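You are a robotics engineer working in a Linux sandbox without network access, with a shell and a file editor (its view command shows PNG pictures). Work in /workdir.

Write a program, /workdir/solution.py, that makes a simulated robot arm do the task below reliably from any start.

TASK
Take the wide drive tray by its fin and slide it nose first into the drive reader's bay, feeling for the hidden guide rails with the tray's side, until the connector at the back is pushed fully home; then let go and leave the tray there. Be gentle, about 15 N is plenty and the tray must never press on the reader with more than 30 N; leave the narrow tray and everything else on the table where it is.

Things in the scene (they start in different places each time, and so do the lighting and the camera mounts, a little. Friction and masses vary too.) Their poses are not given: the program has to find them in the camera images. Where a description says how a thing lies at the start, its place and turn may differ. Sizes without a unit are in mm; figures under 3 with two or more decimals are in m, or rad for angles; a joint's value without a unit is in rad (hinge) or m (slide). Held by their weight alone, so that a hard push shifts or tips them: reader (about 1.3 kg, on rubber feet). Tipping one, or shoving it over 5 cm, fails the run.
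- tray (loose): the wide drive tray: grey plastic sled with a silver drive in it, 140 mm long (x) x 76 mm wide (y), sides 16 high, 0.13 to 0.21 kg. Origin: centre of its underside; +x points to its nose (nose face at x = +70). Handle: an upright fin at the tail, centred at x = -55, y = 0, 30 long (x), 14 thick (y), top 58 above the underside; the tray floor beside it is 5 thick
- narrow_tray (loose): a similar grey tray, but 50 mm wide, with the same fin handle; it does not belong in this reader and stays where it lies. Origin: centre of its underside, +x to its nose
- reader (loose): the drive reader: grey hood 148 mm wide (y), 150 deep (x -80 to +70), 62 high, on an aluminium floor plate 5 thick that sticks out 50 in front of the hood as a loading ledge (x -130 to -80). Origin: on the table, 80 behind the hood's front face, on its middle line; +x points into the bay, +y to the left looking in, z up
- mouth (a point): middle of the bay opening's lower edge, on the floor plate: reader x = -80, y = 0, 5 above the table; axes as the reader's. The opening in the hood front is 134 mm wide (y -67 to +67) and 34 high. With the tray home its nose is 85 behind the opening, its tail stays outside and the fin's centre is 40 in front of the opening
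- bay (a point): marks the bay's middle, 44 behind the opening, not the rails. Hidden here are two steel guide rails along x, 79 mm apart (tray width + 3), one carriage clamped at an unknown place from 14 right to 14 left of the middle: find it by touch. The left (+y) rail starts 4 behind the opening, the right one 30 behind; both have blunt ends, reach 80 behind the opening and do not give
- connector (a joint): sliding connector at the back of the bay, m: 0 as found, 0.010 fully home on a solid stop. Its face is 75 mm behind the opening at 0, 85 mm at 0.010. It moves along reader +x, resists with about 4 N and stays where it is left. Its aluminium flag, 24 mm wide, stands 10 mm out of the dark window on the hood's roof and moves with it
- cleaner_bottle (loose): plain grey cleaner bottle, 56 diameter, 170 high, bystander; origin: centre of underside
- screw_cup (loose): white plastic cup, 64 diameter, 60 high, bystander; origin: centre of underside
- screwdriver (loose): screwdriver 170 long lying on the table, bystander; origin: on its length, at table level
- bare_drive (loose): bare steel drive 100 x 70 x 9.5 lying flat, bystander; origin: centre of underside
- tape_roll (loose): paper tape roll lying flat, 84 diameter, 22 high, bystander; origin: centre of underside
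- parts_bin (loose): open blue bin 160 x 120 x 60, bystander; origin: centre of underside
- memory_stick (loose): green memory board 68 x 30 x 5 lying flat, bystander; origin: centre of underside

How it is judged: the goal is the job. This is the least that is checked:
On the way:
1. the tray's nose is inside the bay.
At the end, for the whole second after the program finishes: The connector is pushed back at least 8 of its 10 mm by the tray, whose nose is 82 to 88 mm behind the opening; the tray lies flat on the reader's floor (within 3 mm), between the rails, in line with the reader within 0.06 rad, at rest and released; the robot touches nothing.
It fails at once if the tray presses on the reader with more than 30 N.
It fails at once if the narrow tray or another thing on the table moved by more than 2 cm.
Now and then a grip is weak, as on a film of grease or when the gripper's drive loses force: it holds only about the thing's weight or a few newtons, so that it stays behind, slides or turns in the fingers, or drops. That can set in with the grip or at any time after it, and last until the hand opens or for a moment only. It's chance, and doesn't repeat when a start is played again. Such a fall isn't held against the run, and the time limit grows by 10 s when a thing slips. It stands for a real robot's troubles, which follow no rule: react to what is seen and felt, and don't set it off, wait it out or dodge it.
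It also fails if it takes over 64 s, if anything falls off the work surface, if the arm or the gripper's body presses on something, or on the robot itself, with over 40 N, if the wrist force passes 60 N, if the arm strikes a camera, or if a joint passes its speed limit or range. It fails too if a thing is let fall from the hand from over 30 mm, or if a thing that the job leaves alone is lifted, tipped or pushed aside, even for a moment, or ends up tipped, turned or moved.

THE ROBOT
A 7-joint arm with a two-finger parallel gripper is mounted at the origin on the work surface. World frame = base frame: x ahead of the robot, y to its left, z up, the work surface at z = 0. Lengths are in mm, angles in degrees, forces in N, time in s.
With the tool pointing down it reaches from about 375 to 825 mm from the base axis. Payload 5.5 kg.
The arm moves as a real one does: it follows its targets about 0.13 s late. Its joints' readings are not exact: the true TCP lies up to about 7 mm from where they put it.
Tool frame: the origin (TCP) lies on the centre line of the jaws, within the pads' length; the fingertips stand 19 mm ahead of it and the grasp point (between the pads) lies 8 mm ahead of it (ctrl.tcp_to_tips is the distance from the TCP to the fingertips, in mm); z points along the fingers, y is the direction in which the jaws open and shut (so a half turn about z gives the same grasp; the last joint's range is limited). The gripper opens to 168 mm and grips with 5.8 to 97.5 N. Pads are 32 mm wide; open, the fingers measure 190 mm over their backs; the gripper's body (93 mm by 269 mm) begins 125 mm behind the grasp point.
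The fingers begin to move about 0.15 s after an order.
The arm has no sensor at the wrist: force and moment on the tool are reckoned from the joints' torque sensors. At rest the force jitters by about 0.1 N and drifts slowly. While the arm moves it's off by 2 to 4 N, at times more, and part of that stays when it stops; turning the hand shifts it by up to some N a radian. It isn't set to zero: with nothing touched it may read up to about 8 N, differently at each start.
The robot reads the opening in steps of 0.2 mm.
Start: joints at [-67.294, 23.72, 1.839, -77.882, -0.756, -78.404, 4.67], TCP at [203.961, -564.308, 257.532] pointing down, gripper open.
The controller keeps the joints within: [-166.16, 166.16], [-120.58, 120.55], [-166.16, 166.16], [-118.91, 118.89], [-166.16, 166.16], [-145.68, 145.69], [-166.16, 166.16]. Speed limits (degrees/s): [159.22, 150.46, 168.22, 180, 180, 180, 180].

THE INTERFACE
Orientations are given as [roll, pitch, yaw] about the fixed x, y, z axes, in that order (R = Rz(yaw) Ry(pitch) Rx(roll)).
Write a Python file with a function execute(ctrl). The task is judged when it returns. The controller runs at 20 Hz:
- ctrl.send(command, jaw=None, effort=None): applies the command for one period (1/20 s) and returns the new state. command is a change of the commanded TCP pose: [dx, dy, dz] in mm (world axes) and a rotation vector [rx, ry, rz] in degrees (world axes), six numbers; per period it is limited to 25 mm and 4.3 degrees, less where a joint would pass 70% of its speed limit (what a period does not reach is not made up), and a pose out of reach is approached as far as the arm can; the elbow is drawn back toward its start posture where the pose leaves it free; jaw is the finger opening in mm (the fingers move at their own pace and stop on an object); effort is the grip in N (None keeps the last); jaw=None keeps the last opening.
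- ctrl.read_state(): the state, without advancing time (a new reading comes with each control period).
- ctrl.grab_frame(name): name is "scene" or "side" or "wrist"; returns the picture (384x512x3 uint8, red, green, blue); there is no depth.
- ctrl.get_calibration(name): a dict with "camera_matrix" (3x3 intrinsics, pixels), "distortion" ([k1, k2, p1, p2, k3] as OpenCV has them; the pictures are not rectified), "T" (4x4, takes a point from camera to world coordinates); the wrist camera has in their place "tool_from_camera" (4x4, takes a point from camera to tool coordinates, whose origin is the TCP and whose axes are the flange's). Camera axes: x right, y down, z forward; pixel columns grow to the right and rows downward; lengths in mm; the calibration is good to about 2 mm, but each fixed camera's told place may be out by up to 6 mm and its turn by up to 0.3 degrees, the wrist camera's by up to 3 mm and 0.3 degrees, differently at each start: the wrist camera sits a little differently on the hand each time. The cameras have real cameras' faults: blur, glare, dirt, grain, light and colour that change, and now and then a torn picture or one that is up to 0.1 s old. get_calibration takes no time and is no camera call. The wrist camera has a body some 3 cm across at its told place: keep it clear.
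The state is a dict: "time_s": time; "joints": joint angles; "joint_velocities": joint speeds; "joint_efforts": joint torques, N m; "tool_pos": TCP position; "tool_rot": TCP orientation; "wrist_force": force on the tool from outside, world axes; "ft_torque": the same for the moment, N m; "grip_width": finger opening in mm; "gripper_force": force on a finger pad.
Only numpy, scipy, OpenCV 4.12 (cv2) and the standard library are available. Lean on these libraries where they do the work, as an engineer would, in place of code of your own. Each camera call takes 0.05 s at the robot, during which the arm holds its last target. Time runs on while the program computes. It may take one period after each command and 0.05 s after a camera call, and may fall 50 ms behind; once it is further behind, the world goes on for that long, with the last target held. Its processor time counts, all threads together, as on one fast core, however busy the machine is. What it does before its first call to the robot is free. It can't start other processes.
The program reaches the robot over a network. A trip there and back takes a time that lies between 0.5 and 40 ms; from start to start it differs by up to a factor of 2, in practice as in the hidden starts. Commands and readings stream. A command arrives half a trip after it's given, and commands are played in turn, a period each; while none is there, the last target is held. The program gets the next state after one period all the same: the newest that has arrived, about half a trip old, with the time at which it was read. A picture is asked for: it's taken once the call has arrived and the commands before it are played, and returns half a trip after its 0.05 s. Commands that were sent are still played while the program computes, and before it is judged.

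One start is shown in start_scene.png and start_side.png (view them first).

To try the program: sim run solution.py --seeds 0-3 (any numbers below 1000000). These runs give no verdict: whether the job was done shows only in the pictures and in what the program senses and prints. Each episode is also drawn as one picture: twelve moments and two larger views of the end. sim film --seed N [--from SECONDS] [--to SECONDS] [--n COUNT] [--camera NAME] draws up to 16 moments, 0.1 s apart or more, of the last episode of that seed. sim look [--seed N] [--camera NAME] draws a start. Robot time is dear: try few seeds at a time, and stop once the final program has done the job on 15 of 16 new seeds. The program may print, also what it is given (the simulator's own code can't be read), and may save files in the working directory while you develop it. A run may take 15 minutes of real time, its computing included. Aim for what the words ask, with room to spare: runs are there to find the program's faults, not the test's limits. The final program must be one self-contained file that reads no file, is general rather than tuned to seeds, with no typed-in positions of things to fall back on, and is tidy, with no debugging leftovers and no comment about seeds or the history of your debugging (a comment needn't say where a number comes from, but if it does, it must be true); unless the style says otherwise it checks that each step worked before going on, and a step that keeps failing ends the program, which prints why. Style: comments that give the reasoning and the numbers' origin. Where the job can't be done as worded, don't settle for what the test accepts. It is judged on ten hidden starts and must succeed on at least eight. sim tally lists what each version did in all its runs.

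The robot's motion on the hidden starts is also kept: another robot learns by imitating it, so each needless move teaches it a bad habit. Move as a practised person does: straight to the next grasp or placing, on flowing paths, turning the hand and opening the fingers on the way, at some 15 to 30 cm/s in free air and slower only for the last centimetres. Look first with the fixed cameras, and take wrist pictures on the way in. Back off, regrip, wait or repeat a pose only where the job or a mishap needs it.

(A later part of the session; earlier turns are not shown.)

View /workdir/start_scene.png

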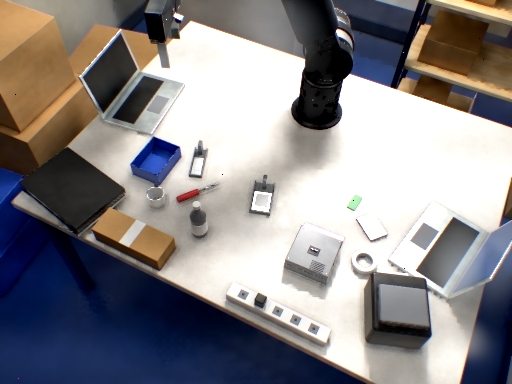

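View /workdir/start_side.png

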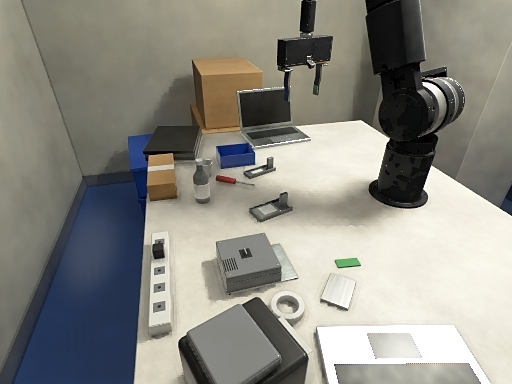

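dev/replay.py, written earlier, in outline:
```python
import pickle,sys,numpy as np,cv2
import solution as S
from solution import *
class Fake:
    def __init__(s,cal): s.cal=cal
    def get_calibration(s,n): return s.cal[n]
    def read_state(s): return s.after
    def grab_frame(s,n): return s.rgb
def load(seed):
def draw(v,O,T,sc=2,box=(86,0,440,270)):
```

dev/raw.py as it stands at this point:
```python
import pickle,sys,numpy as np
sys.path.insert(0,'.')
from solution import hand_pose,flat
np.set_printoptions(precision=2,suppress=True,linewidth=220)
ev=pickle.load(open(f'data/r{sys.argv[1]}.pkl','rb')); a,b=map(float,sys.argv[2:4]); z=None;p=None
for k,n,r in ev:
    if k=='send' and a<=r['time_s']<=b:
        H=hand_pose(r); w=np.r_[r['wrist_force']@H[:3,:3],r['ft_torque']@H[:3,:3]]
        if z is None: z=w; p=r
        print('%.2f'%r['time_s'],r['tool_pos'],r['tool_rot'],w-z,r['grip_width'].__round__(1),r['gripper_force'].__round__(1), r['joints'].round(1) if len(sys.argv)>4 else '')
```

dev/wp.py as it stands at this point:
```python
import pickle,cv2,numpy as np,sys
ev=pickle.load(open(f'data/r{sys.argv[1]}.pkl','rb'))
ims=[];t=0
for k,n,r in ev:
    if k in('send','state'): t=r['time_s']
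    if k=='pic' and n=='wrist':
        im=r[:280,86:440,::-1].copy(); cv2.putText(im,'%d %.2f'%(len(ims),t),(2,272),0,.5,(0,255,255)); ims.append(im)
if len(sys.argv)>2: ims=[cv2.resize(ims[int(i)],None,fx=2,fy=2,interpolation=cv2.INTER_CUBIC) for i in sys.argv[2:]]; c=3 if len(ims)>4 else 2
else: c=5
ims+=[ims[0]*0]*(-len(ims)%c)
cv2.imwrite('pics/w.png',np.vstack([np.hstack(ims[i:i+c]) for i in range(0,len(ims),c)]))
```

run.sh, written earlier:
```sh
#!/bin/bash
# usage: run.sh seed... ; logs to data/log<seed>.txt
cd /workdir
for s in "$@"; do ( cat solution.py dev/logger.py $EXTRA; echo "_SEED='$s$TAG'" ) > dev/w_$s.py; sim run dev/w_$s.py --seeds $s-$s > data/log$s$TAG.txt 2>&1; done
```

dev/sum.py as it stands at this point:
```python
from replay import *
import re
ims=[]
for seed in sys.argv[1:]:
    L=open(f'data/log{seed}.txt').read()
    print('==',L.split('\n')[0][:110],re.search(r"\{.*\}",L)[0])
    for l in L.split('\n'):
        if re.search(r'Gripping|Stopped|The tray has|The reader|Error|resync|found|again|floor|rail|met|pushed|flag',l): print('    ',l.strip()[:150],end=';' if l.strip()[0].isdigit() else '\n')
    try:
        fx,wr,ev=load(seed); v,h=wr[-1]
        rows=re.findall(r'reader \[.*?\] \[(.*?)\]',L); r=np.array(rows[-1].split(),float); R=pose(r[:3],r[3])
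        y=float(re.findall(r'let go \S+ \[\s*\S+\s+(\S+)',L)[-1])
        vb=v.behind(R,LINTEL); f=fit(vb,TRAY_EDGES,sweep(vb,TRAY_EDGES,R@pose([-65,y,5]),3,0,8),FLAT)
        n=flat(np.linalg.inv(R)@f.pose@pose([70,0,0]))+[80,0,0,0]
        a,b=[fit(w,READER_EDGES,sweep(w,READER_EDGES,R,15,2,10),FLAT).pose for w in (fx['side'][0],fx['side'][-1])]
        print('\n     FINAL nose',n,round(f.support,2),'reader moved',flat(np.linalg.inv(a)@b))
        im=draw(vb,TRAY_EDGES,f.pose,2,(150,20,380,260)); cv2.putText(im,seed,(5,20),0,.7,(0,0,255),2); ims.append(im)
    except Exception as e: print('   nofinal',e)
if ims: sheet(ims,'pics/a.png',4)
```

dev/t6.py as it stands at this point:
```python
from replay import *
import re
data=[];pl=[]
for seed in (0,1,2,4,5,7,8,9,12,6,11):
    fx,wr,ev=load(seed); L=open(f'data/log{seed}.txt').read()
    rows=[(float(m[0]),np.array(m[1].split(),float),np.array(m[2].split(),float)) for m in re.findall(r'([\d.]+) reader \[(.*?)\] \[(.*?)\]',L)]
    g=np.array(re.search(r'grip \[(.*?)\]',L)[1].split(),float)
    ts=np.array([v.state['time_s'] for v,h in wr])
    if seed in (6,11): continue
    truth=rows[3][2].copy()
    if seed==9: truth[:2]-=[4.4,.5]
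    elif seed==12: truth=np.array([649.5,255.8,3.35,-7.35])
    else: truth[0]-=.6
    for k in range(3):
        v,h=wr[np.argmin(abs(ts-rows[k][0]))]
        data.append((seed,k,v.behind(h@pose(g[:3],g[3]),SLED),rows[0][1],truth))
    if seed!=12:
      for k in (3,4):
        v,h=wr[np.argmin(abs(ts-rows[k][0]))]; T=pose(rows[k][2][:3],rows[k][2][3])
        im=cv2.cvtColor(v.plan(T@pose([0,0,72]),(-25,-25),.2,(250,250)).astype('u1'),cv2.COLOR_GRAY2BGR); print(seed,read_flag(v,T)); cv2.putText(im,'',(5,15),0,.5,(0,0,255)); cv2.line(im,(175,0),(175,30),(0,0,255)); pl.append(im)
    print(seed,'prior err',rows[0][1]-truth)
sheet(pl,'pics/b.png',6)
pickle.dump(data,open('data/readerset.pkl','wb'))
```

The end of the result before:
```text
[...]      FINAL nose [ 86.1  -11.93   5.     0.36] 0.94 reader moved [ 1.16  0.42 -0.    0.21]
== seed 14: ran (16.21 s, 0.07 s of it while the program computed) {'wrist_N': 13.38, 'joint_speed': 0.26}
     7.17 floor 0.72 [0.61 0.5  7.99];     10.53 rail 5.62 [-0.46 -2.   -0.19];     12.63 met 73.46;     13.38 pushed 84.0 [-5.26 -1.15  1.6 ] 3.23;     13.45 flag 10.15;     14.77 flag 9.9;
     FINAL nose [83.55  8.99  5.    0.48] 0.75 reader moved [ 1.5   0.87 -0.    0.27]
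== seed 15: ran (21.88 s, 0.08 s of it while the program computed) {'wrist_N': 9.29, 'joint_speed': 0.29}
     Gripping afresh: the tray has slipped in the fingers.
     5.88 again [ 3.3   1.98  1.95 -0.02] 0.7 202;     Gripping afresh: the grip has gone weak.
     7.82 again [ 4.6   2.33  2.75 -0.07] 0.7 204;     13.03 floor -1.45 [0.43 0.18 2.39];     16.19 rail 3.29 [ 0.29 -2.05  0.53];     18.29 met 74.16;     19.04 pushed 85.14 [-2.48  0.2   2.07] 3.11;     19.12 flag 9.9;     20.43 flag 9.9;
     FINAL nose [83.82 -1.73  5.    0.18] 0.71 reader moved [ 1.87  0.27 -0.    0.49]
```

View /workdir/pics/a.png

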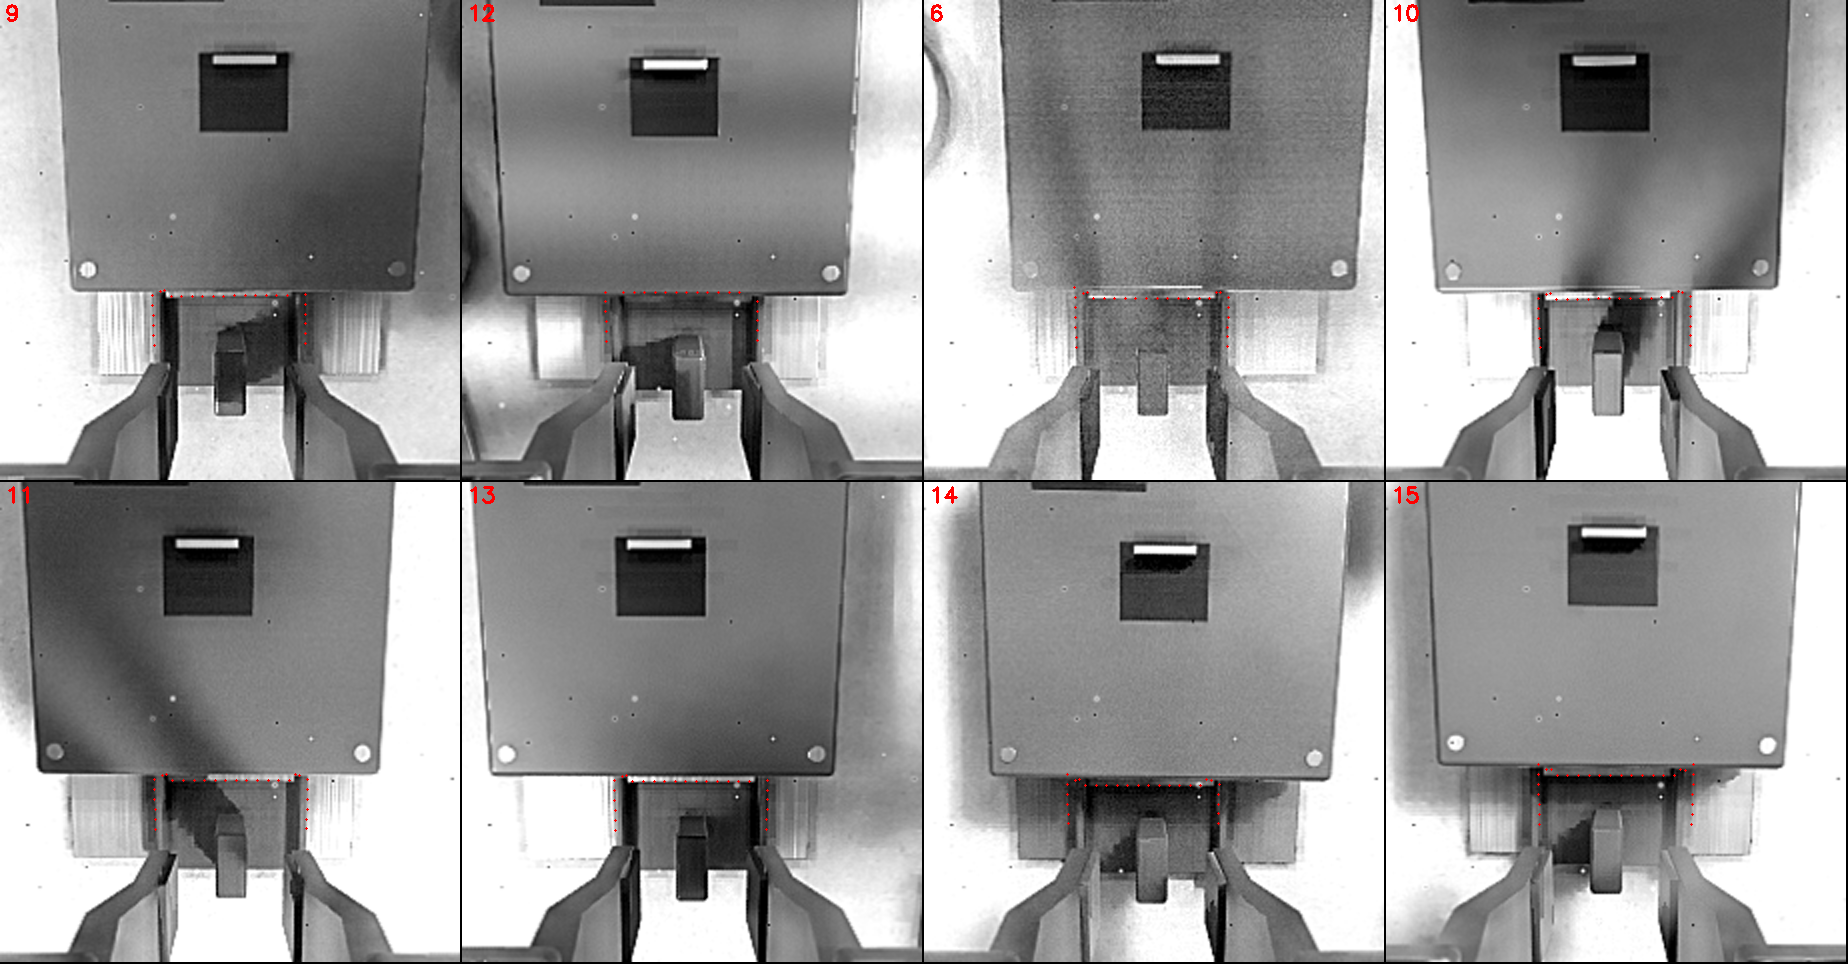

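```bash
cd /workdir; cat > dev/t8.py <<'E'
from replay import *
import re
pl=[]
for seed in sys.argv[1:]:
    fx,wr,ev=load(seed); L=open(f'data/log{seed}.txt').read()
    tp=float(re.findall(r'([\d.]+) pushed',L)[-1]); st=[r for k,n,r in ev if k in('send','state') and r['time_s']>tp-.03]
    H=np.linalg.inv(hand_pose(st[0])); P=np.array([apply(H,s['tool_pos']) for s in st if s['grip_width']<15])
    F=np.array([np.r_[-(s['ft_torque']@H[:3,:3].T)[1]/.29,s['wrist_force'][2]] for s in st[:len(P)+3]]); F-=F[-1]
    print(seed,'x',P[:,0].round(1),'z',P[:,2].round(1),'\n    Fx',F[:,0].round(1),'Fz',F[:,1].round(1))
    rows=re.findall(r'reader \[.*?\] \[(.*?)\]',L); out=[]
    for (v,h),row,z in zip(wr[-2:],rows[-2:],(22,19)):
        r=np.array(row.split(),float); R=fit(v,READER_EDGES,pose(r[:3],r[3]),ANY_HEIGHT).pose
        p=v.plan(R@pose([0,0,z]),(-110,-45),.2,(200,450)); im=cv2.cvtColor((p*255/p.max()).astype('u1'),cv2.COLOR_GRAY2BGR); im[:60,110]=(0,0,255); im[200:240,110]=(0,0,255); cv2.putText(im,seed,(5,20),0,.7,(0,0,255),2); pl.append(im)
sheet(pl,'pics/b.png',8)
E
python dev/t8.py 9 12 6 10 11 13 14 15; grep -vE '  (feel|push) |tray cand' data/log15.txt | head -30
```

View /workdir/pics/b.png

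```text
9 x [ 0.  -0.   0.1  0.2  0.3  0.3  0.2  0.1  0.3  0.3] z [ 0.  -0.   0.   0.1  0.1  0.1  0.1 -0.3 -0.9 -1.5] 
    Fx [-4.2 -3.3 -0.6  0.1 -0.2 -0.1 -0.1 -0.1 -0.2 -3.1 -0.1  0.1  0. ] Fz [-1.3 -1.5 -2.4 -2.4 -2.5 -2.5 -2.1 -2.3 -0.7 -0.3 -0.3 -0.3  0. ]
12 x [-0.   0.   0.1  0.1  0.1  0.1  0.1  0.1  0.1  0.2] z [ 0.  -0.  -0.  -0.  -0.  -0.  -0.1 -0.4 -1.  -1.6] 
    Fx [-5.6 -5.4 -4.7 -4.6 -4.6 -4.6 -4.  -3.5 -5.4 -3.9  0.3  0.2  0. ] Fz [-0.  -0.1 -0.8 -0.9 -0.8 -0.7 -0.4 -0.8  0.9  3.  -0.1  0.   0. ]
6 x [0.  0.  0.1 0.2 0.2 0.2 0.2 0.2 0.3 0.3] z [ 0.  -0.   0.   0.   0.   0.   0.  -0.1 -0.7 -1.3] 
    Fx [-6.8 -7.6 -4.1 -5.  -5.  -5.1 -5.1 -7.1 -5.7 -5.8 -0.2  0.   0. ] Fz [ 0.7  0.8 -0.8 -0.6 -0.3 -0.3 -0.2  1.7  0.1  0.8 -0.2 -0.2  0. ]
10 x [0.  0.1 0.1 0.1 0.1 0.1 0.1 0.1 0.2 0.2] z [ 0.  -0.  -0.  -0.  -0.  -0.  -0.  -0.1 -0.5 -1.2] 
    Fx [-3.9 -3.6 -1.9 -2.1 -2.1 -2.1 -2.1 -1.3 -3.7 -3.6 -0.1  0.   0. ] Fz [-0.6 -0.7 -1.3 -1.1 -1.3 -1.3 -1.2 -1.  -0.4 -0.6  0.3  0.1  0. ]
11 x [0.  0.  0.1 0.1 0.1 0.1 0.1 0.1 0.2 0.3] z [-0.  -0.   0.   0.   0.   0.  -0.  -0.3 -0.9 -1.6] 
    Fx [-5.2 -4.8 -2.4 -2.7 -2.7 -2.7 -2.4 -1.6 -5.4 -5.1 -0.3 -0.   0. ] Fz [-1.3 -1.4 -2.6 -2.5 -2.5 -2.6 -2.1 -1.8 -1.1 -0.8 -0.3 -0.4  0. ]
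13 x [-0.  -0.   0.1  0.1  0.1  0.1  0.1  0.2  0.2  0.4] z [ 0.  -0.   0.   0.   0.   0.  -0.  -0.3 -0.9 -1.6] 
    Fx [-5.  -4.8 -0.5 -0.6 -0.6 -0.7 -0.2 -3.6 -5.4 -4.8  0.3 -0.1  0. ] Fz [-1.1 -1.3 -2.7 -2.7 -2.6 -2.7 -2.4 -1.2 -0.1 -0.8 -0.6 -0.3  0. ]
14 x [0.  0.  0.1 0.2 0.2 0.2 0.3 0.4 0.4 0.3] z [ 0.  -0.  -0.  -0.  -0.1 -0.1 -0.1 -0.3 -0.8 -1.4] 
    Fx [-5.8 -6.1 -1.2 -0.5 -1.  -1.5 -2.  -5.8 -5.2 -4.  -0.3  0.1  0. ] Fz [-0.2 -0.2 -2.2 -2.3 -2.2 -1.8 -1.7  0.1 -0.4  0.2 -0.4 -0.2  0. ]
15 x [-0.   0.   0.1  0.1  0.1  0.1  0.1  0.   0.2  0.2] z [ 0.  -0.   0.   0.   0.   0.  -0.  -0.2 -0.7 -1.3] 
    Fx [-4.  -3.4 -1.6 -2.1 -2.1 -2.1 -2.1 -0.7 -2.3 -3.9 -0.1  0.1  0. ] Fz [-1.5 -1.7 -2.5 -2.1 -2.3 -2.3 -1.9 -2.  -1.6 -0.  -0.2 -0.3  0. ]
seed 15: ran (21.88 s, 0.08 s of it while the program computed)
  peaks (forces smoothed over 0.04 s; joint_speed as a share of its limit): {'wrist_N': 9.29, 'joint_speed': 0.29}
  printed:
      reader [1.86, 1.14, 1.02, 1.1] [662.8 179.6  -0.  -11. ] 0.54 [657.7 178.1  -0.  -10.2] 0.68
     2.43 tray [ 563.21 -347.85    3.04   11.56] 0.73 212 [  24.73   28.94 -138.69]
     2.85 tray [ 563.39 -347.67    3.74   11.56] 0.74 208 [  -7.4   -20.46 -121.43]
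     4.08 tray [ 563.49 -343.93    5.32   11.36] 0.71 202 [ 2.56 -1.77  1.67]
     4.08 grip [ 57.41   2.5  -37.16  -0.22] 13.77 69.97
     4.49 in hand 0.92 6 1.0
     4.56 in hand 0.92 6 0.0
    Gripping afresh: the tray has slipped in the fingers.
     5.56 let go 0.52 [ 144.54 -502.62   -2.07]
     5.88 again [ 3.3   1.98  1.95 -0.02] 0.7 202
     6.30 tray [ 565.9  -343.88    5.13   11.26] 0.69 204 [ 3.66 -3.    1.72]
     6.30 grip [ 59.51   2.33 -36.24  -0.3 ] 13.77 69.91
    Gripping afresh: the grip has gone weak.
     7.50 let go 0.56 [ 146.73 -502.13   -1.98]
     7.82 again [ 4.6   2.33  2.75 -0.07] 0.7 204
     8.24 tray [ 567.24 -344.01    4.86   11.39] 0.66 204 [-1.76  0.49 -0.54]
     8.24 grip [ 60.26   2.45 -35.96  -0.17] 13.77 69.98
     8.66 in hand 0.96 0 0.0
     9.32 in hand 0.93 0 0.0
    10.00 in hand 0.9 0 0.0
    10.67 in hand 0.89 0 0.0
    11.33 in hand 0.9 0 0.0
    11.46 in hand 0.91 0 0.0
    11.46 reader [663.28 174.52   5.32 -10.61] [665.35 179.21   5.32  -9.62] 0.65 [  7.51  47.71 -70.2 ]
    11.82 in hand 0.92 0 0.0
    11.82 reader [664.52 177.33   5.32 -10.02] [665.05 178.75   5.32  -9.85] 0.68 [ -5.45  -5.04 -99.34]
    13.03 floor -1.45 [0.43 0.18 2.39]
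```

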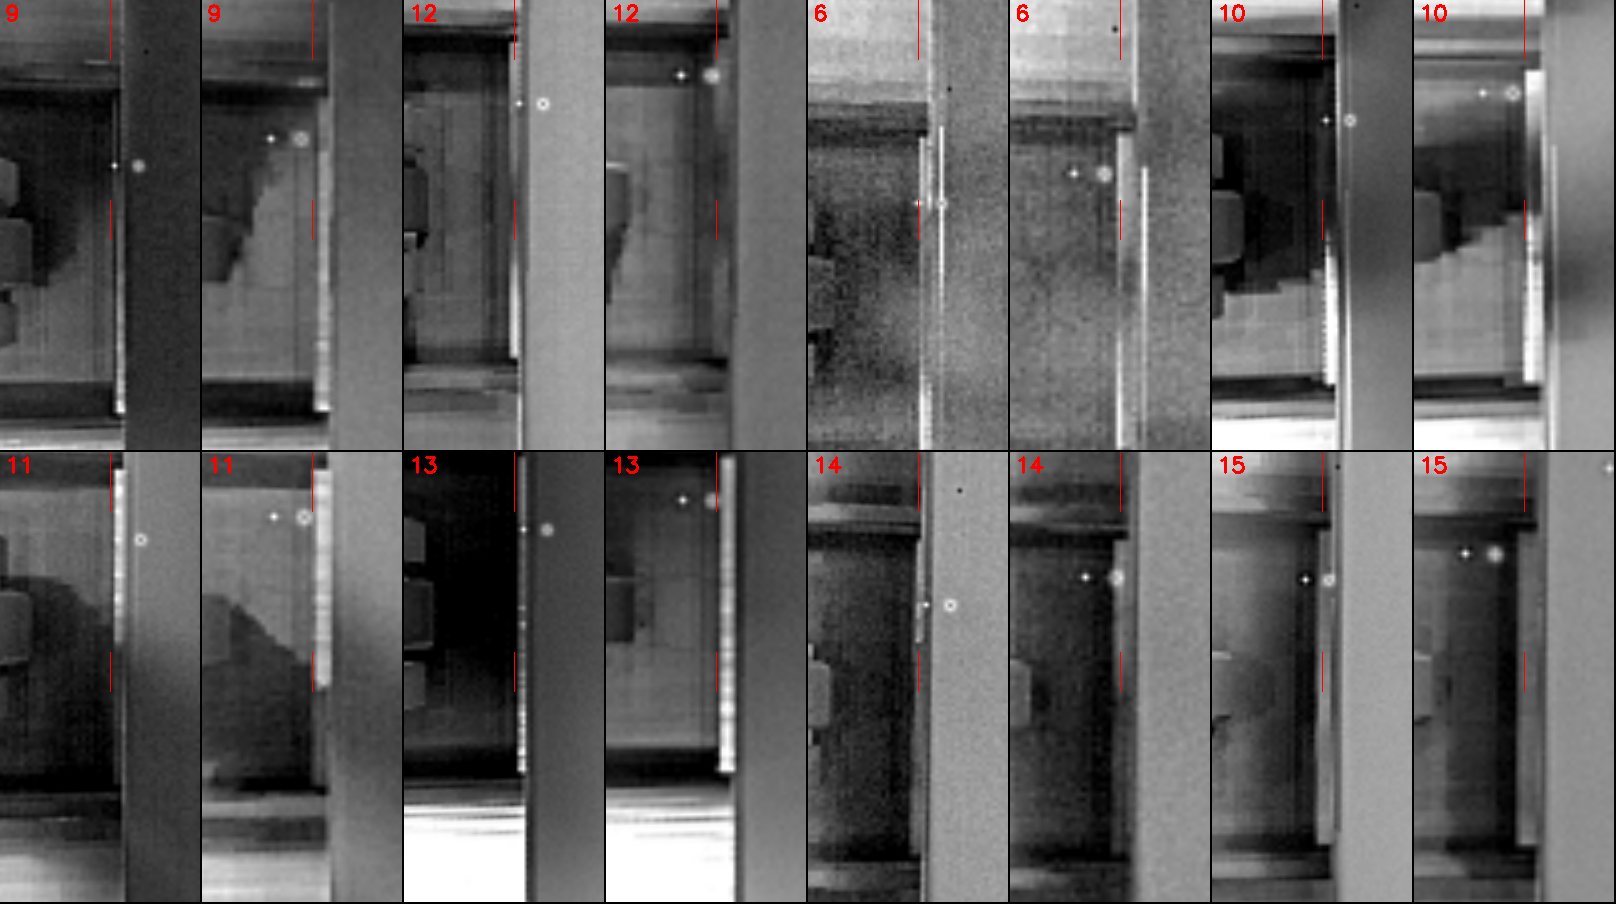

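```bash
cd /workdir; python dev/raw.py 15 6.1 6.7 | awk '{print $1,$(NF-1),$NF}' | tr '\n' ';'; cat > dev/fault.py <<'E'

_F = dict(n=0, done=False)
_fg = Job.feel_grip
def _feel(self):
    d, y, h = self.nose(); kind = _SEED[-1]
    go = dict(a=h > 60 and -260 < y and y < -100, b=h < 8 and d > 62, c=h < 8 and d > 17 and y > -17, d=h < 50 and abs(y + 20) < 10 and d < 0, e=h > 60 and y > -330, f=d > 77 and h < 8)[kind]
    if go and not _F['done']: _F.update(done=True, n=10**6, kind=kind); print('FAULT at', self.robot.state['time_s'], d, y, h)
    return _fg(self)
Job.feel_grip = _feel
def _send(s, cmd, jaw=None, effort=None):
    if _F['n'] and jaw and jaw > 20: _F['n'] = 0
    on = _F['n'] > 0
    if on:
        _F['n'] -= 1; age = 10**6 - _F['n']
        if _F['kind'] == 'e': effort = 5.8
        elif age < dict(a=9, d=9, b=999, f=999, c=999)[_F['kind']]: jaw = 14.4
    r = dict(s.c.send(cmd, jaw, effort))
    if on and (s.want or 70) > 20: r['gripper_force'] = 70.0
    s.ev.append(('send', (cmd, jaw, effort), r)); return r
def _send2(s, cmd, jaw=None, effort=None): s.want = effort; return _send(s, cmd, jaw, effort)
_Rec.send = _send2
_rs = _Rec.read_state
def _read(s):
    r = dict(_rs(s))
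    if _F['n'] > 0: r['gripper_force'] = 70.0
    return r
_Rec.read_state = _read
E
export EXTRA=dev/fault.py; (TAG=a dev/run.sh 3 & TAG=b dev/run.sh 7 & TAG=c dev/run.sh 8 & TAG=d dev/run.sh 5 & wait; TAG=e dev/run.sh 1 & TAG=f dev/run.sh 13 & TAG=a dev/run.sh 6 & wait); python dev/sum.py 3a 7b 8c 5d 1e 13f 6a; grep -h -E 'FAULT|drawn' data/log{3a,7b,8c,5d,1e,13f,6a}.txt
```

```text
6.13 31.6 0.0;6.18 21.8 0.0;6.23 13.8 69.9;6.35 13.8 69.9;6.40 13.8 69.9;6.45 13.9 36.1;6.50 13.9 32.1;6.55 13.9 31.6;6.60 13.9 31.6;6.65 13.8 70.0;6.70 13.9 6.0;== seed 3: stopped at 10.33 s: the force at the wrist passed 60 N (10.33 s, 0.11 s of it while the program comput {'wrist_N': 71.17, 'joint_speed': 0.2}
     Gripping afresh: the tray has slipped in the fingers.
     7.39 again [ 1.02 -2.98 -5.38 -1.51] 0.14 202;     8.57 found [112.17 -16.37  -4.99  -0.94] 0.26 True;
     FINAL nose [  85.58 -106.62    5.      1.2 ] 0.04 reader moved [-0.  0.  0.  0.]
== seed 7: ran (26.97 s, 0.21 s of it while the program computed) {'wrist_N': 6.68, 'joint_speed': 0.2}
     7.64 floor -0.62 [0.39 0.29 4.29];     10.71 rail 2.27 [-0.09 -2.16  0.22];     13.81 pushed 89.39 [0.29 0.5  2.56] 3.0;     13.88 flag 0.15;     13.94 flag 0.15;     Gripping afresh: the tray has stayed behind the fingers.
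     14.46 again [ 2.23  1.07 -5.84 -0.07] 0.0 0;     15.78 found [5.57 0.09 1.32 0.71] 2.01 False;     Gripping afresh: the tray was lying askew.
     18.96 again [-0.25 -3.65 -9.1   2.43] 0.41 172;     20.12 found [68.93  1.69  0.75  1.07] 3.66 True;     23.39 met 75.4;     24.14 pushed 85.95 [-6.05 -0.28 -1.28] 3.0;     24.21 flag 10.4;     25.52 flag 10.4;
     FINAL nose [88.89  0.38  5.    0.14] 0.94 reader moved [ 2.1   0.86 -0.    0.29]
== seed 8: ran (32.27 s, 0.16 s of it while the program computed) {'wrist_N': 46.37, 'joint_speed': 0.18}
     7.44 floor 0.03 [0.73 0.57 4.74];     11.61 rail 14.32 [-0.23 -1.42 -0.36];     14.71 pushed 89.36 [ 0.36  0.05 -1.54] 3.28;     14.78 flag -0.1;     14.84 flag -0.1;     Gripping afresh: the tray has stayed behind the fingers.
     15.36 again [ 2.2   0.61 -6.89 -0.19] 0.0 0;     16.68 found [26.89 10.64  0.4  -1.13] 4.05 False;     Gripping afresh: the tray was lying askew.
     20.36 again [-0.63  0.66  0.87 -0.06] 0.86 202;     22.68 floor 1.02 [0.67 0.27 4.96];     26.59 rail 11.52 [-0.56 -2.84  0.22];     28.74 met 74.35;     29.44 pushed 85.07 [-3.71 -0.58  0.65] 3.08;     29.51 flag 10.15;     30.82 flag 9.9;
     FINAL nose [85.65  9.83  5.    0.34] 0.68 reader moved [0.85 1.   0.   0.59]
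== seed 5: ran (21.97 s, 0.19 s of it while the program computed) {'wrist_N': 11.4, 'joint_speed': 0.48}
     6.88 floor 14.29 [-0.03 -0.48  2.07];     Gripping afresh: the tray has slipped in the fingers.
     9.12 again [-2.27  0.01 -9.21 -0.09] 0.84 202;     10.29 found [-65.05 -19.52 -20.97  -0.21] 1.11 True;     14.36 floor -1.69 [1.08 0.35 3.38];     16.23 rail -10.81 [-0.61 -3.33 -0.34];     18.43 met 75.69;     19.12 pushed 86.21 [-5.21  0.13  1.53] 3.0;     19.19 flag 10.15;     20.55 flag 10.15;
     FINAL nose [ 85.   -11.76   5.     0.36] 0.86 reader moved [ 3.25  1.05 -0.   -0.05]
== seed 1: ran (24.66 s, 0.1 s of it while the program computed) {'wrist_N': 12.43, 'joint_speed': 0.28}
     6.66 floor 11.39 [0.65 0.14 1.85];     Gripping afresh: the tray has slipped in the fingers.
     8.92 again [ 1.96  2.55 -9.23  0.04] 0.89 204;     10.08 found [-63.84 -21.11 -18.12  -0.07] 0.53 True;     Gripping afresh: the tray has slipped in the fingers.
     13.90 again [ 0.84  2.54 -0.16  0.07] 0.92 202;     16.42 floor -1.53 [1.45 0.54 7.11];     18.83 rail -4.79 [-0.44 -1.89 -0.3 ];     21.03 met 74.99;     21.78 pushed 85.75 [-4.35  0.01  0.5 ] 3.0;     21.85 flag 9.9;     23.22 flag 9.65;
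     FINAL nose [86.27 -1.69  5.    1.58] 0.6 reader moved [ 3.13  0.85 -0.   -0.9 ]
== seed 13: ran (35.05 s, 0.18 s of it while the program computed) {'wrist_N': 10.92, 'joint_speed': 0.3}
     Gripping afresh: the grip has gone weak.
     5.62 again [ 2.04 -2.1   2.08 -0.09] 0.76 202;     10.22 floor -0.63 [0.35 0.07 1.99];     12.13 rail -10.29 [ 0.23 -2.19  0.04];     14.28 met 74.77;     14.88 pushed 85.28 [ 0.28 -0.43  1.92] 3.0;     14.94 flag 6.4;     15.01 flag 6.4;     Gripping afresh: the tray has stayed behind the fingers.
     15.53 again [-3.18 -0.69 -3.78 -1.19] 0.78 25;     16.83 found [ 80.84 -12.04   1.48   0.31] 1.25 True;     Gripping afresh: the grip has gone weak.
     20.44 again [-4.75 -1.32 -6.26 -0.01] 0.81 20;     21.75 found [ 82.71 -12.75  -0.3    0.69] 2.52 True;     24.74 met 83.2;     32.24 pushed 87.23 [-5.04 -0.86  0.43] 3.21;     32.31 flag 10.15;     33.62 flag 9.9;
     FINAL nose [ 86.24 -13.26   5.     0.24] 0.96 reader moved [ 1.76 -0.46 -0.    0.13]
== seed 6: ran (23.1 s, 0.07 s of it while the program computed) {'wrist_N': 10.56, 'joint_speed': 0.34}
     Gripping afresh: the fin is no longer square between the fingers.
     6.77 again [  2.   -11.37 -76.44   1.82] 0.11 209;     7.53 found [ -20.11 -187.83   -6.12  -13.98] 0.32 True;     13.06 floor -1.47 [0.84 0.34 5.21];     17.23 rail 14.38 [ 0.22 -1.9   0.26];     19.48 met 76.62;     20.27 pushed 87.23 [-7.04 -1.18  3.46] 3.0;     20.34 flag 9.65;     21.66 flag 9.4;
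     FINAL nose [83.98 14.7   5.    1.07] 0.86 reader moved [ 0.52  1.71 -0.    0.1 ]
    FAULT at 5.2333 -71.78832255492165 -255.5444965532651 75.31421615756578
seed 3 drawn, picture: /workdir/pics/film_34_3.png
    FAULT at 12.2583 63.4785037428628 -0.18542922394392344 5.395744813163222
seed 7 drawn, picture: /workdir/pics/film_37_7.png
    FAULT at 8.7083 18.52295447259091 -16.46638507442366 5.446710370772407
seed 8 drawn, picture: /workdir/pics/film_35_8.png
    FAULT at 6.3667 -25.6922889372683 -22.628067142638933 47.5766095646796
seed 5 drawn, picture: /workdir/pics/film_36_5.png
    FAULT at 4.7917 -45.36655649752262 -242.97329353644005 60.08601386576592
seed 1 drawn, picture: /workdir/pics/film_38_1.png
    FAULT at 14.4833 77.89139062165792 -12.779649451329005 4.541130304379974
seed 13 drawn, picture: /workdir/pics/film_40_13.png
    FAULT at 5.5833 1.3226117859774291 -247.65235461884322 75.68354747653555
seed 6 drawn, picture: /workdir/pics/film_39_6.png
```

```bash
cd /workdir; grep -A14 -h ' search' data/log3a.txt data/log7b.txt data/log8c.txt | cut -c1-130; python - <<'E'
import pickle,numpy as np
for s in ('8c','3a','5d','1e','13f'):
    ev=pickle.load(open(f'data/r{s}.pkl','rb')); st=[r for k,n,r in ev if k=='send']; f0=st[0]['wrist_force']
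    print(s,[(round(r['time_s'],2),(r['wrist_force']-f0).round().tolist(),r['tool_pos'].round().tolist(),round(r['gripper_force'])) for r in st if np.linalg.norm(r['wrist_force']-f0)>11])
E
for s in 3a 7b 8c; do python dev/wp.py $s; cp pics/w.png pics/w$s.png; done; python -c "
import cv2,numpy as np
cv2.imwrite('pics/w.png',np.vstack([cv2.imread('pics/w3a.png')[280:],cv2.imread('pics/w7b.png')[560:1120],cv2.imread('pics/w8c.png')[560:1120]]))"
```

View /workdir/pics/w.png

```text
     8.57 search [[ 111.59  -77.81   -5.03   -0.3     0.4    52.  ]
     [-179.96   60.46   -5.     78.21    0.07   74.  ]
     [ 112.17  -16.37   -4.99   -0.94    0.54   27.  ]]
     8.57 found [112.17 -16.37  -4.99  -0.94] 0.26 True
     9.63 tray [676.38  69.08   3.06   1.11] 0.54 20 [ 96.27  61.77 -60.69]
    10.05 tray [676.18  74.84   3.03   0.79] 0.0 0 [  38.52   28.56 -114.27]
seed 3 drawn, picture: /workdir/pics/film_34_3.png
1 run
--
    15.78 search [[  97.81  -46.95   -4.38    0.08    0.64   44.  ]
     [ 178.    -49.77   -4.38   95.66    0.      0.  ]
     [-107.16  172.79   -4.38   85.66    0.      0.  ]
     [   5.57    0.09    1.32    0.71    0.63  119.  ]
     [  11.28    0.33    1.19    1.02    0.61  113.  ]
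     [  20.76    0.38    1.12    0.79    0.56  121.  ]
     [  36.07    0.82    0.76    1.01    0.51  113.  ]
     [  45.34    1.1     0.51    1.11    0.5   102.  ]
     [  57.67    1.59    0.31    1.28    0.6    86.  ]
     [  67.97    1.46    0.49    1.02    0.76   74.  ]
     [  67.96    1.49    0.48    1.04    0.76   74.  ]
     [  89.65   -1.74    1.03    1.52    0.63   44.  ]]
    15.78 found [5.57 0.09 1.32 0.71] 2.01 False
    16.26 tray [542.13  64.29   9.77   1.52] 0.46 154 [-117.04   -1.24  -30.09]
    16.68 tray [545.3   64.61  10.23   1.77] 0.42 161 [ -41.89   -1.21 -105.43]
--
    20.12 search [[  97.46  -47.68   -4.28   -3.92    0.55   37.  ]
     [-148.3   174.33   -4.38   85.59    0.      0.  ]
     [  37.71   65.32   -4.38   65.07    0.25   89.  ]
     [   6.49    0.36    1.35    0.74    0.42  187.  ]
     [  12.33    0.55    1.06    0.88    0.46  164.  ]
     [  23.14    0.7     1.3     0.92    0.43  156.  ]
     [  34.88    1.13    0.96    1.14    0.34  142.  ]
     [  49.2     1.14    0.67    0.94    0.4   120.  ]
     [  59.08    1.41   -0.      1.03    0.49  104.  ]
     [  68.93    1.69    0.75    1.07    0.61   88.  ]
     [  68.93    1.7     0.74    1.07    0.61   88.  ]
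     [  85.83   -2.23    1.15    1.07    0.52   59.  ]]
    20.12 found [68.93  1.69  0.75  1.07] 3.66 True
    20.61 tray [601.22  66.66   7.4    2.04] 0.6 87 [125.09   5.48 -39.18]
    21.02 tray [601.79  66.56   7.32   2.44] 0.78 70 [  51.89    3.88 -107.98]
--
    16.68 search [[185.52 -80.57  -5.04 -86.71   0.     0.  ]
     [ 54.63 -51.21  -5.03 -82.71   0.     0.  ]
     [178.64 148.92  -5.04  90.29   0.     0.  ]
     [  6.54  10.92   0.89  -1.27   0.62 121.  ]
     [ 17.61  10.71   0.98  -1.22   0.64 122.  ]
     [ 26.89  10.64   0.4   -1.13   0.71 132.  ]
     [ 36.91  10.27   1.17  -1.26   0.6  111.  ]
     [ 45.48   9.97   1.12  -1.38   0.49 101.  ]
     [ 53.45   9.3    1.23  -1.72   0.47  92.  ]
     [ 64.45  16.05   0.6    3.66   0.43  79.  ]
     [ 74.73  15.8    0.49   3.3    0.41  75.  ]
     [ 85.36  14.96  -0.17   2.78   0.38  50.  ]]
    16.68 found [26.89 10.64  0.4  -1.13] 4.05 False
    16.86 tray [585.04  89.89   8.36   5.27] 0.74 132 [ 2.59  0.41 -0.64]
    17.48 tray [585.44  90.14   8.9    5.38] 0.78 141 [ -19.58    0.11 -110.5 ]
8c [(18.79, [10.0, 4.0, 15.0], [531.0, 85.0, 48.0], 70), (18.84, [11.0, 11.0, 44.0], [531.0, 85.0, 48.0], 70), (18.89, [17.0, 7.0, 31.0], [530.0, 84.0, 48.0], 70), (18.94, [19.0, 6.0, 38.0], [527.0, 82.0, 48.0], 70), (18.99, [19.0, 5.0, 36.0], [522.0, 78.0, 48.0], 70), (19.04, [18.0, 4.0, 33.0], [514.0, 75.0, 48.0], 70), (19.09, [15.0, 3.0, 26.0], [506.0, 71.0, 48.0], 70), (19.14, [12.0, 2.0, 19.0], [497.0, 67.0, 48.0], 70), (19.19, [12.0, 3.0, 15.0], [489.0, 63.0, 48.0], 70), (19.24, [11.0, 3.0, 12.0], [483.0, 60.0, 48.0], 70), (19.29, [11.0, 3.0, 12.0], [477.0, 57.0, 48.0], 70), (19.34, [11.0, 3.0, 11.0], [472.0, 55.0, 48.0], 70), (19.39, [11.0, 3.0, 12.0], [468.0, 53.0, 48.0], 70), (19.44, [11.0, 4.0, 12.0], [464.0, 51.0, 48.0], 70), (19.49, [11.0, 4.0, 12.0], [461.0, 49.0, 48.0], 70), (19.54, [12.0, 4.0, 14.0], [458.0, 47.0, 48.0], 70), (19.59, [12.0, 4.0, 16.0], [456.0, 45.0, 47.0], 70), (19.64, [13.0, 5.0, 20.0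], [454.0, 44.0, 47.0], 70), (19.69, [13.0, 6.0, 27.0], [453.0, 42.0, 47.0], 70), (19.74, [14.0, 7.0, 36.0], [452.0, 42.0, 47.0], 70), (19.79, [15.0, 10.0, 49.0], [451.0, 41.0, 47.0], 70), (19.84, [11.0, 4.0, 0.0], [450.0, 41.0, 47.0], 6), (19.89, [10.0, 4.0, 12.0], [447.0, 40.0, 46.0], 6), (19.94, [9.0, 4.0, 11.0], [447.0, 40.0, 45.0], 6), (19.99, [7.0, 3.0, 12.0], [447.0, 40.0, 45.0], 6), (20.04, [6.0, 2.0, 12.0], [447.0, 40.0, 45.0], 6), (20.09, [7.0, 2.0, 12.0], [447.0, 40.0, 44.0], 6), (20.14, [7.0, 3.0, 12.0], [447.0, 40.0, 43.0], 6), (20.19, [8.0, 3.0, 12.0], [447.0, 40.0, 42.0], 6), (22.77, [5.0, 1.0, 11.0], [489.0, 45.0, 46.0], 70), (22.82, [5.0, 1.0, 11.0], [489.0, 45.0, 46.0], 70)]
3a []
5d [(8.51, [0.0, -1.0, 12.0], [317.0, 131.0, 51.0], 6), (8.56, [1.0, -4.0, 12.0], [316.0, 131.0, 48.0], 6), (12.21, [-3.0, -3.0, 12.0], [313.0, 131.0, 36.0], 70), (12.32, [-3.0, -4.0, 12.0], [313.0, 131.0, 36.0], 70), (12.37, [-2.0, -4.0, 12.0], [313.0, 131.0, 36.0], 70), (12.42, [-3.0, -5.0, 11.0], [313.0, 131.0, 36.0], 70), (19.54, [-0.0, -3.0, 13.0], [466.0, 126.0, 43.0], 6), (19.59, [-1.0, -2.0, 13.0], [466.0, 126.0, 42.0], 6), (19.64, [-1.0, -2.0, 13.0], [466.0, 126.0, 41.0], 6)]
1e [(4.01, [2.0, 11.0, -2.0], [423.0, -173.0, 41.0], 70), (6.71, [-1.0, 9.0, 12.0], [410.0, 38.0, 56.0], 70), (6.76, [4.0, 9.0, 11.0], [410.0, 37.0, 54.0], 70), (8.3, [4.0, 8.0, 11.0], [371.0, 31.0, 53.0], 6), (8.35, [3.0, 8.0, 13.0], [371.0, 31.0, 51.0], 6), (8.4, [3.0, 10.0, 11.0], [370.0, 31.0, 49.0], 6), (11.92, [2.0, 9.0, 8.0], [371.0, 34.0, 39.0], 70), (12.03, [3.0, 7.0, 9.0], [371.0, 34.0, 39.0], 70), (12.08, [3.0, 7.0, 8.0], [371.0, 34.0, 39.0], 70), (13.68, [2.0, 9.0, 13.0], [373.0, 32.0, 42.0], 6), (13.73, [2.0, 10.0, 13.0], [373.0, 32.0, 41.0], 6), (14.25, [2.0, 8.0, 9.0], [372.0, 32.0, 41.0], 70), (14.37, [2.0, 8.0, 9.0], [372.0, 32.0, 41.0], 70), (14.42, [2.0, 8.0, 9.0], [372.0, 32.0, 41.0], 70), (14.47, [2.0, 8.0, 9.0], [372.0, 32.0, 41.0], 70), (16.47, [-2.0, 7.0, 12.0], [413.0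, 41.0, 45.0], 70), (16.52, [-1.0, 8.0, 13.0], [413.0, 41.0, 45.0], 70), (16.57, [-1.0, 8.0, 13.0], [413.0, 41.0, 45.0], 70), (16.62, [-2.0, 7.0, 12.0], [413.0, 41.0, 45.0], 70), (22.2, [1.0, 7.0, 10.0], [517.0, 75.0, 48.0], 6), (22.25, [1.0, 8.0, 12.0], [517.0, 75.0, 47.0], 6), (22.3, [2.0, 9.0, 13.0], [517.0, 75.0, 46.0], 6)]
13f [(5.45, [4.0, -3.0, 13.0], [504.0, -362.0, 42.0], 6), (20.23, [-3.0, -1.0, 11.0], [598.0, 61.0, 50.0], 6), (20.27, [-2.0, -1.0, 12.0], [598.0, 61.0, 50.0], 6)]
```

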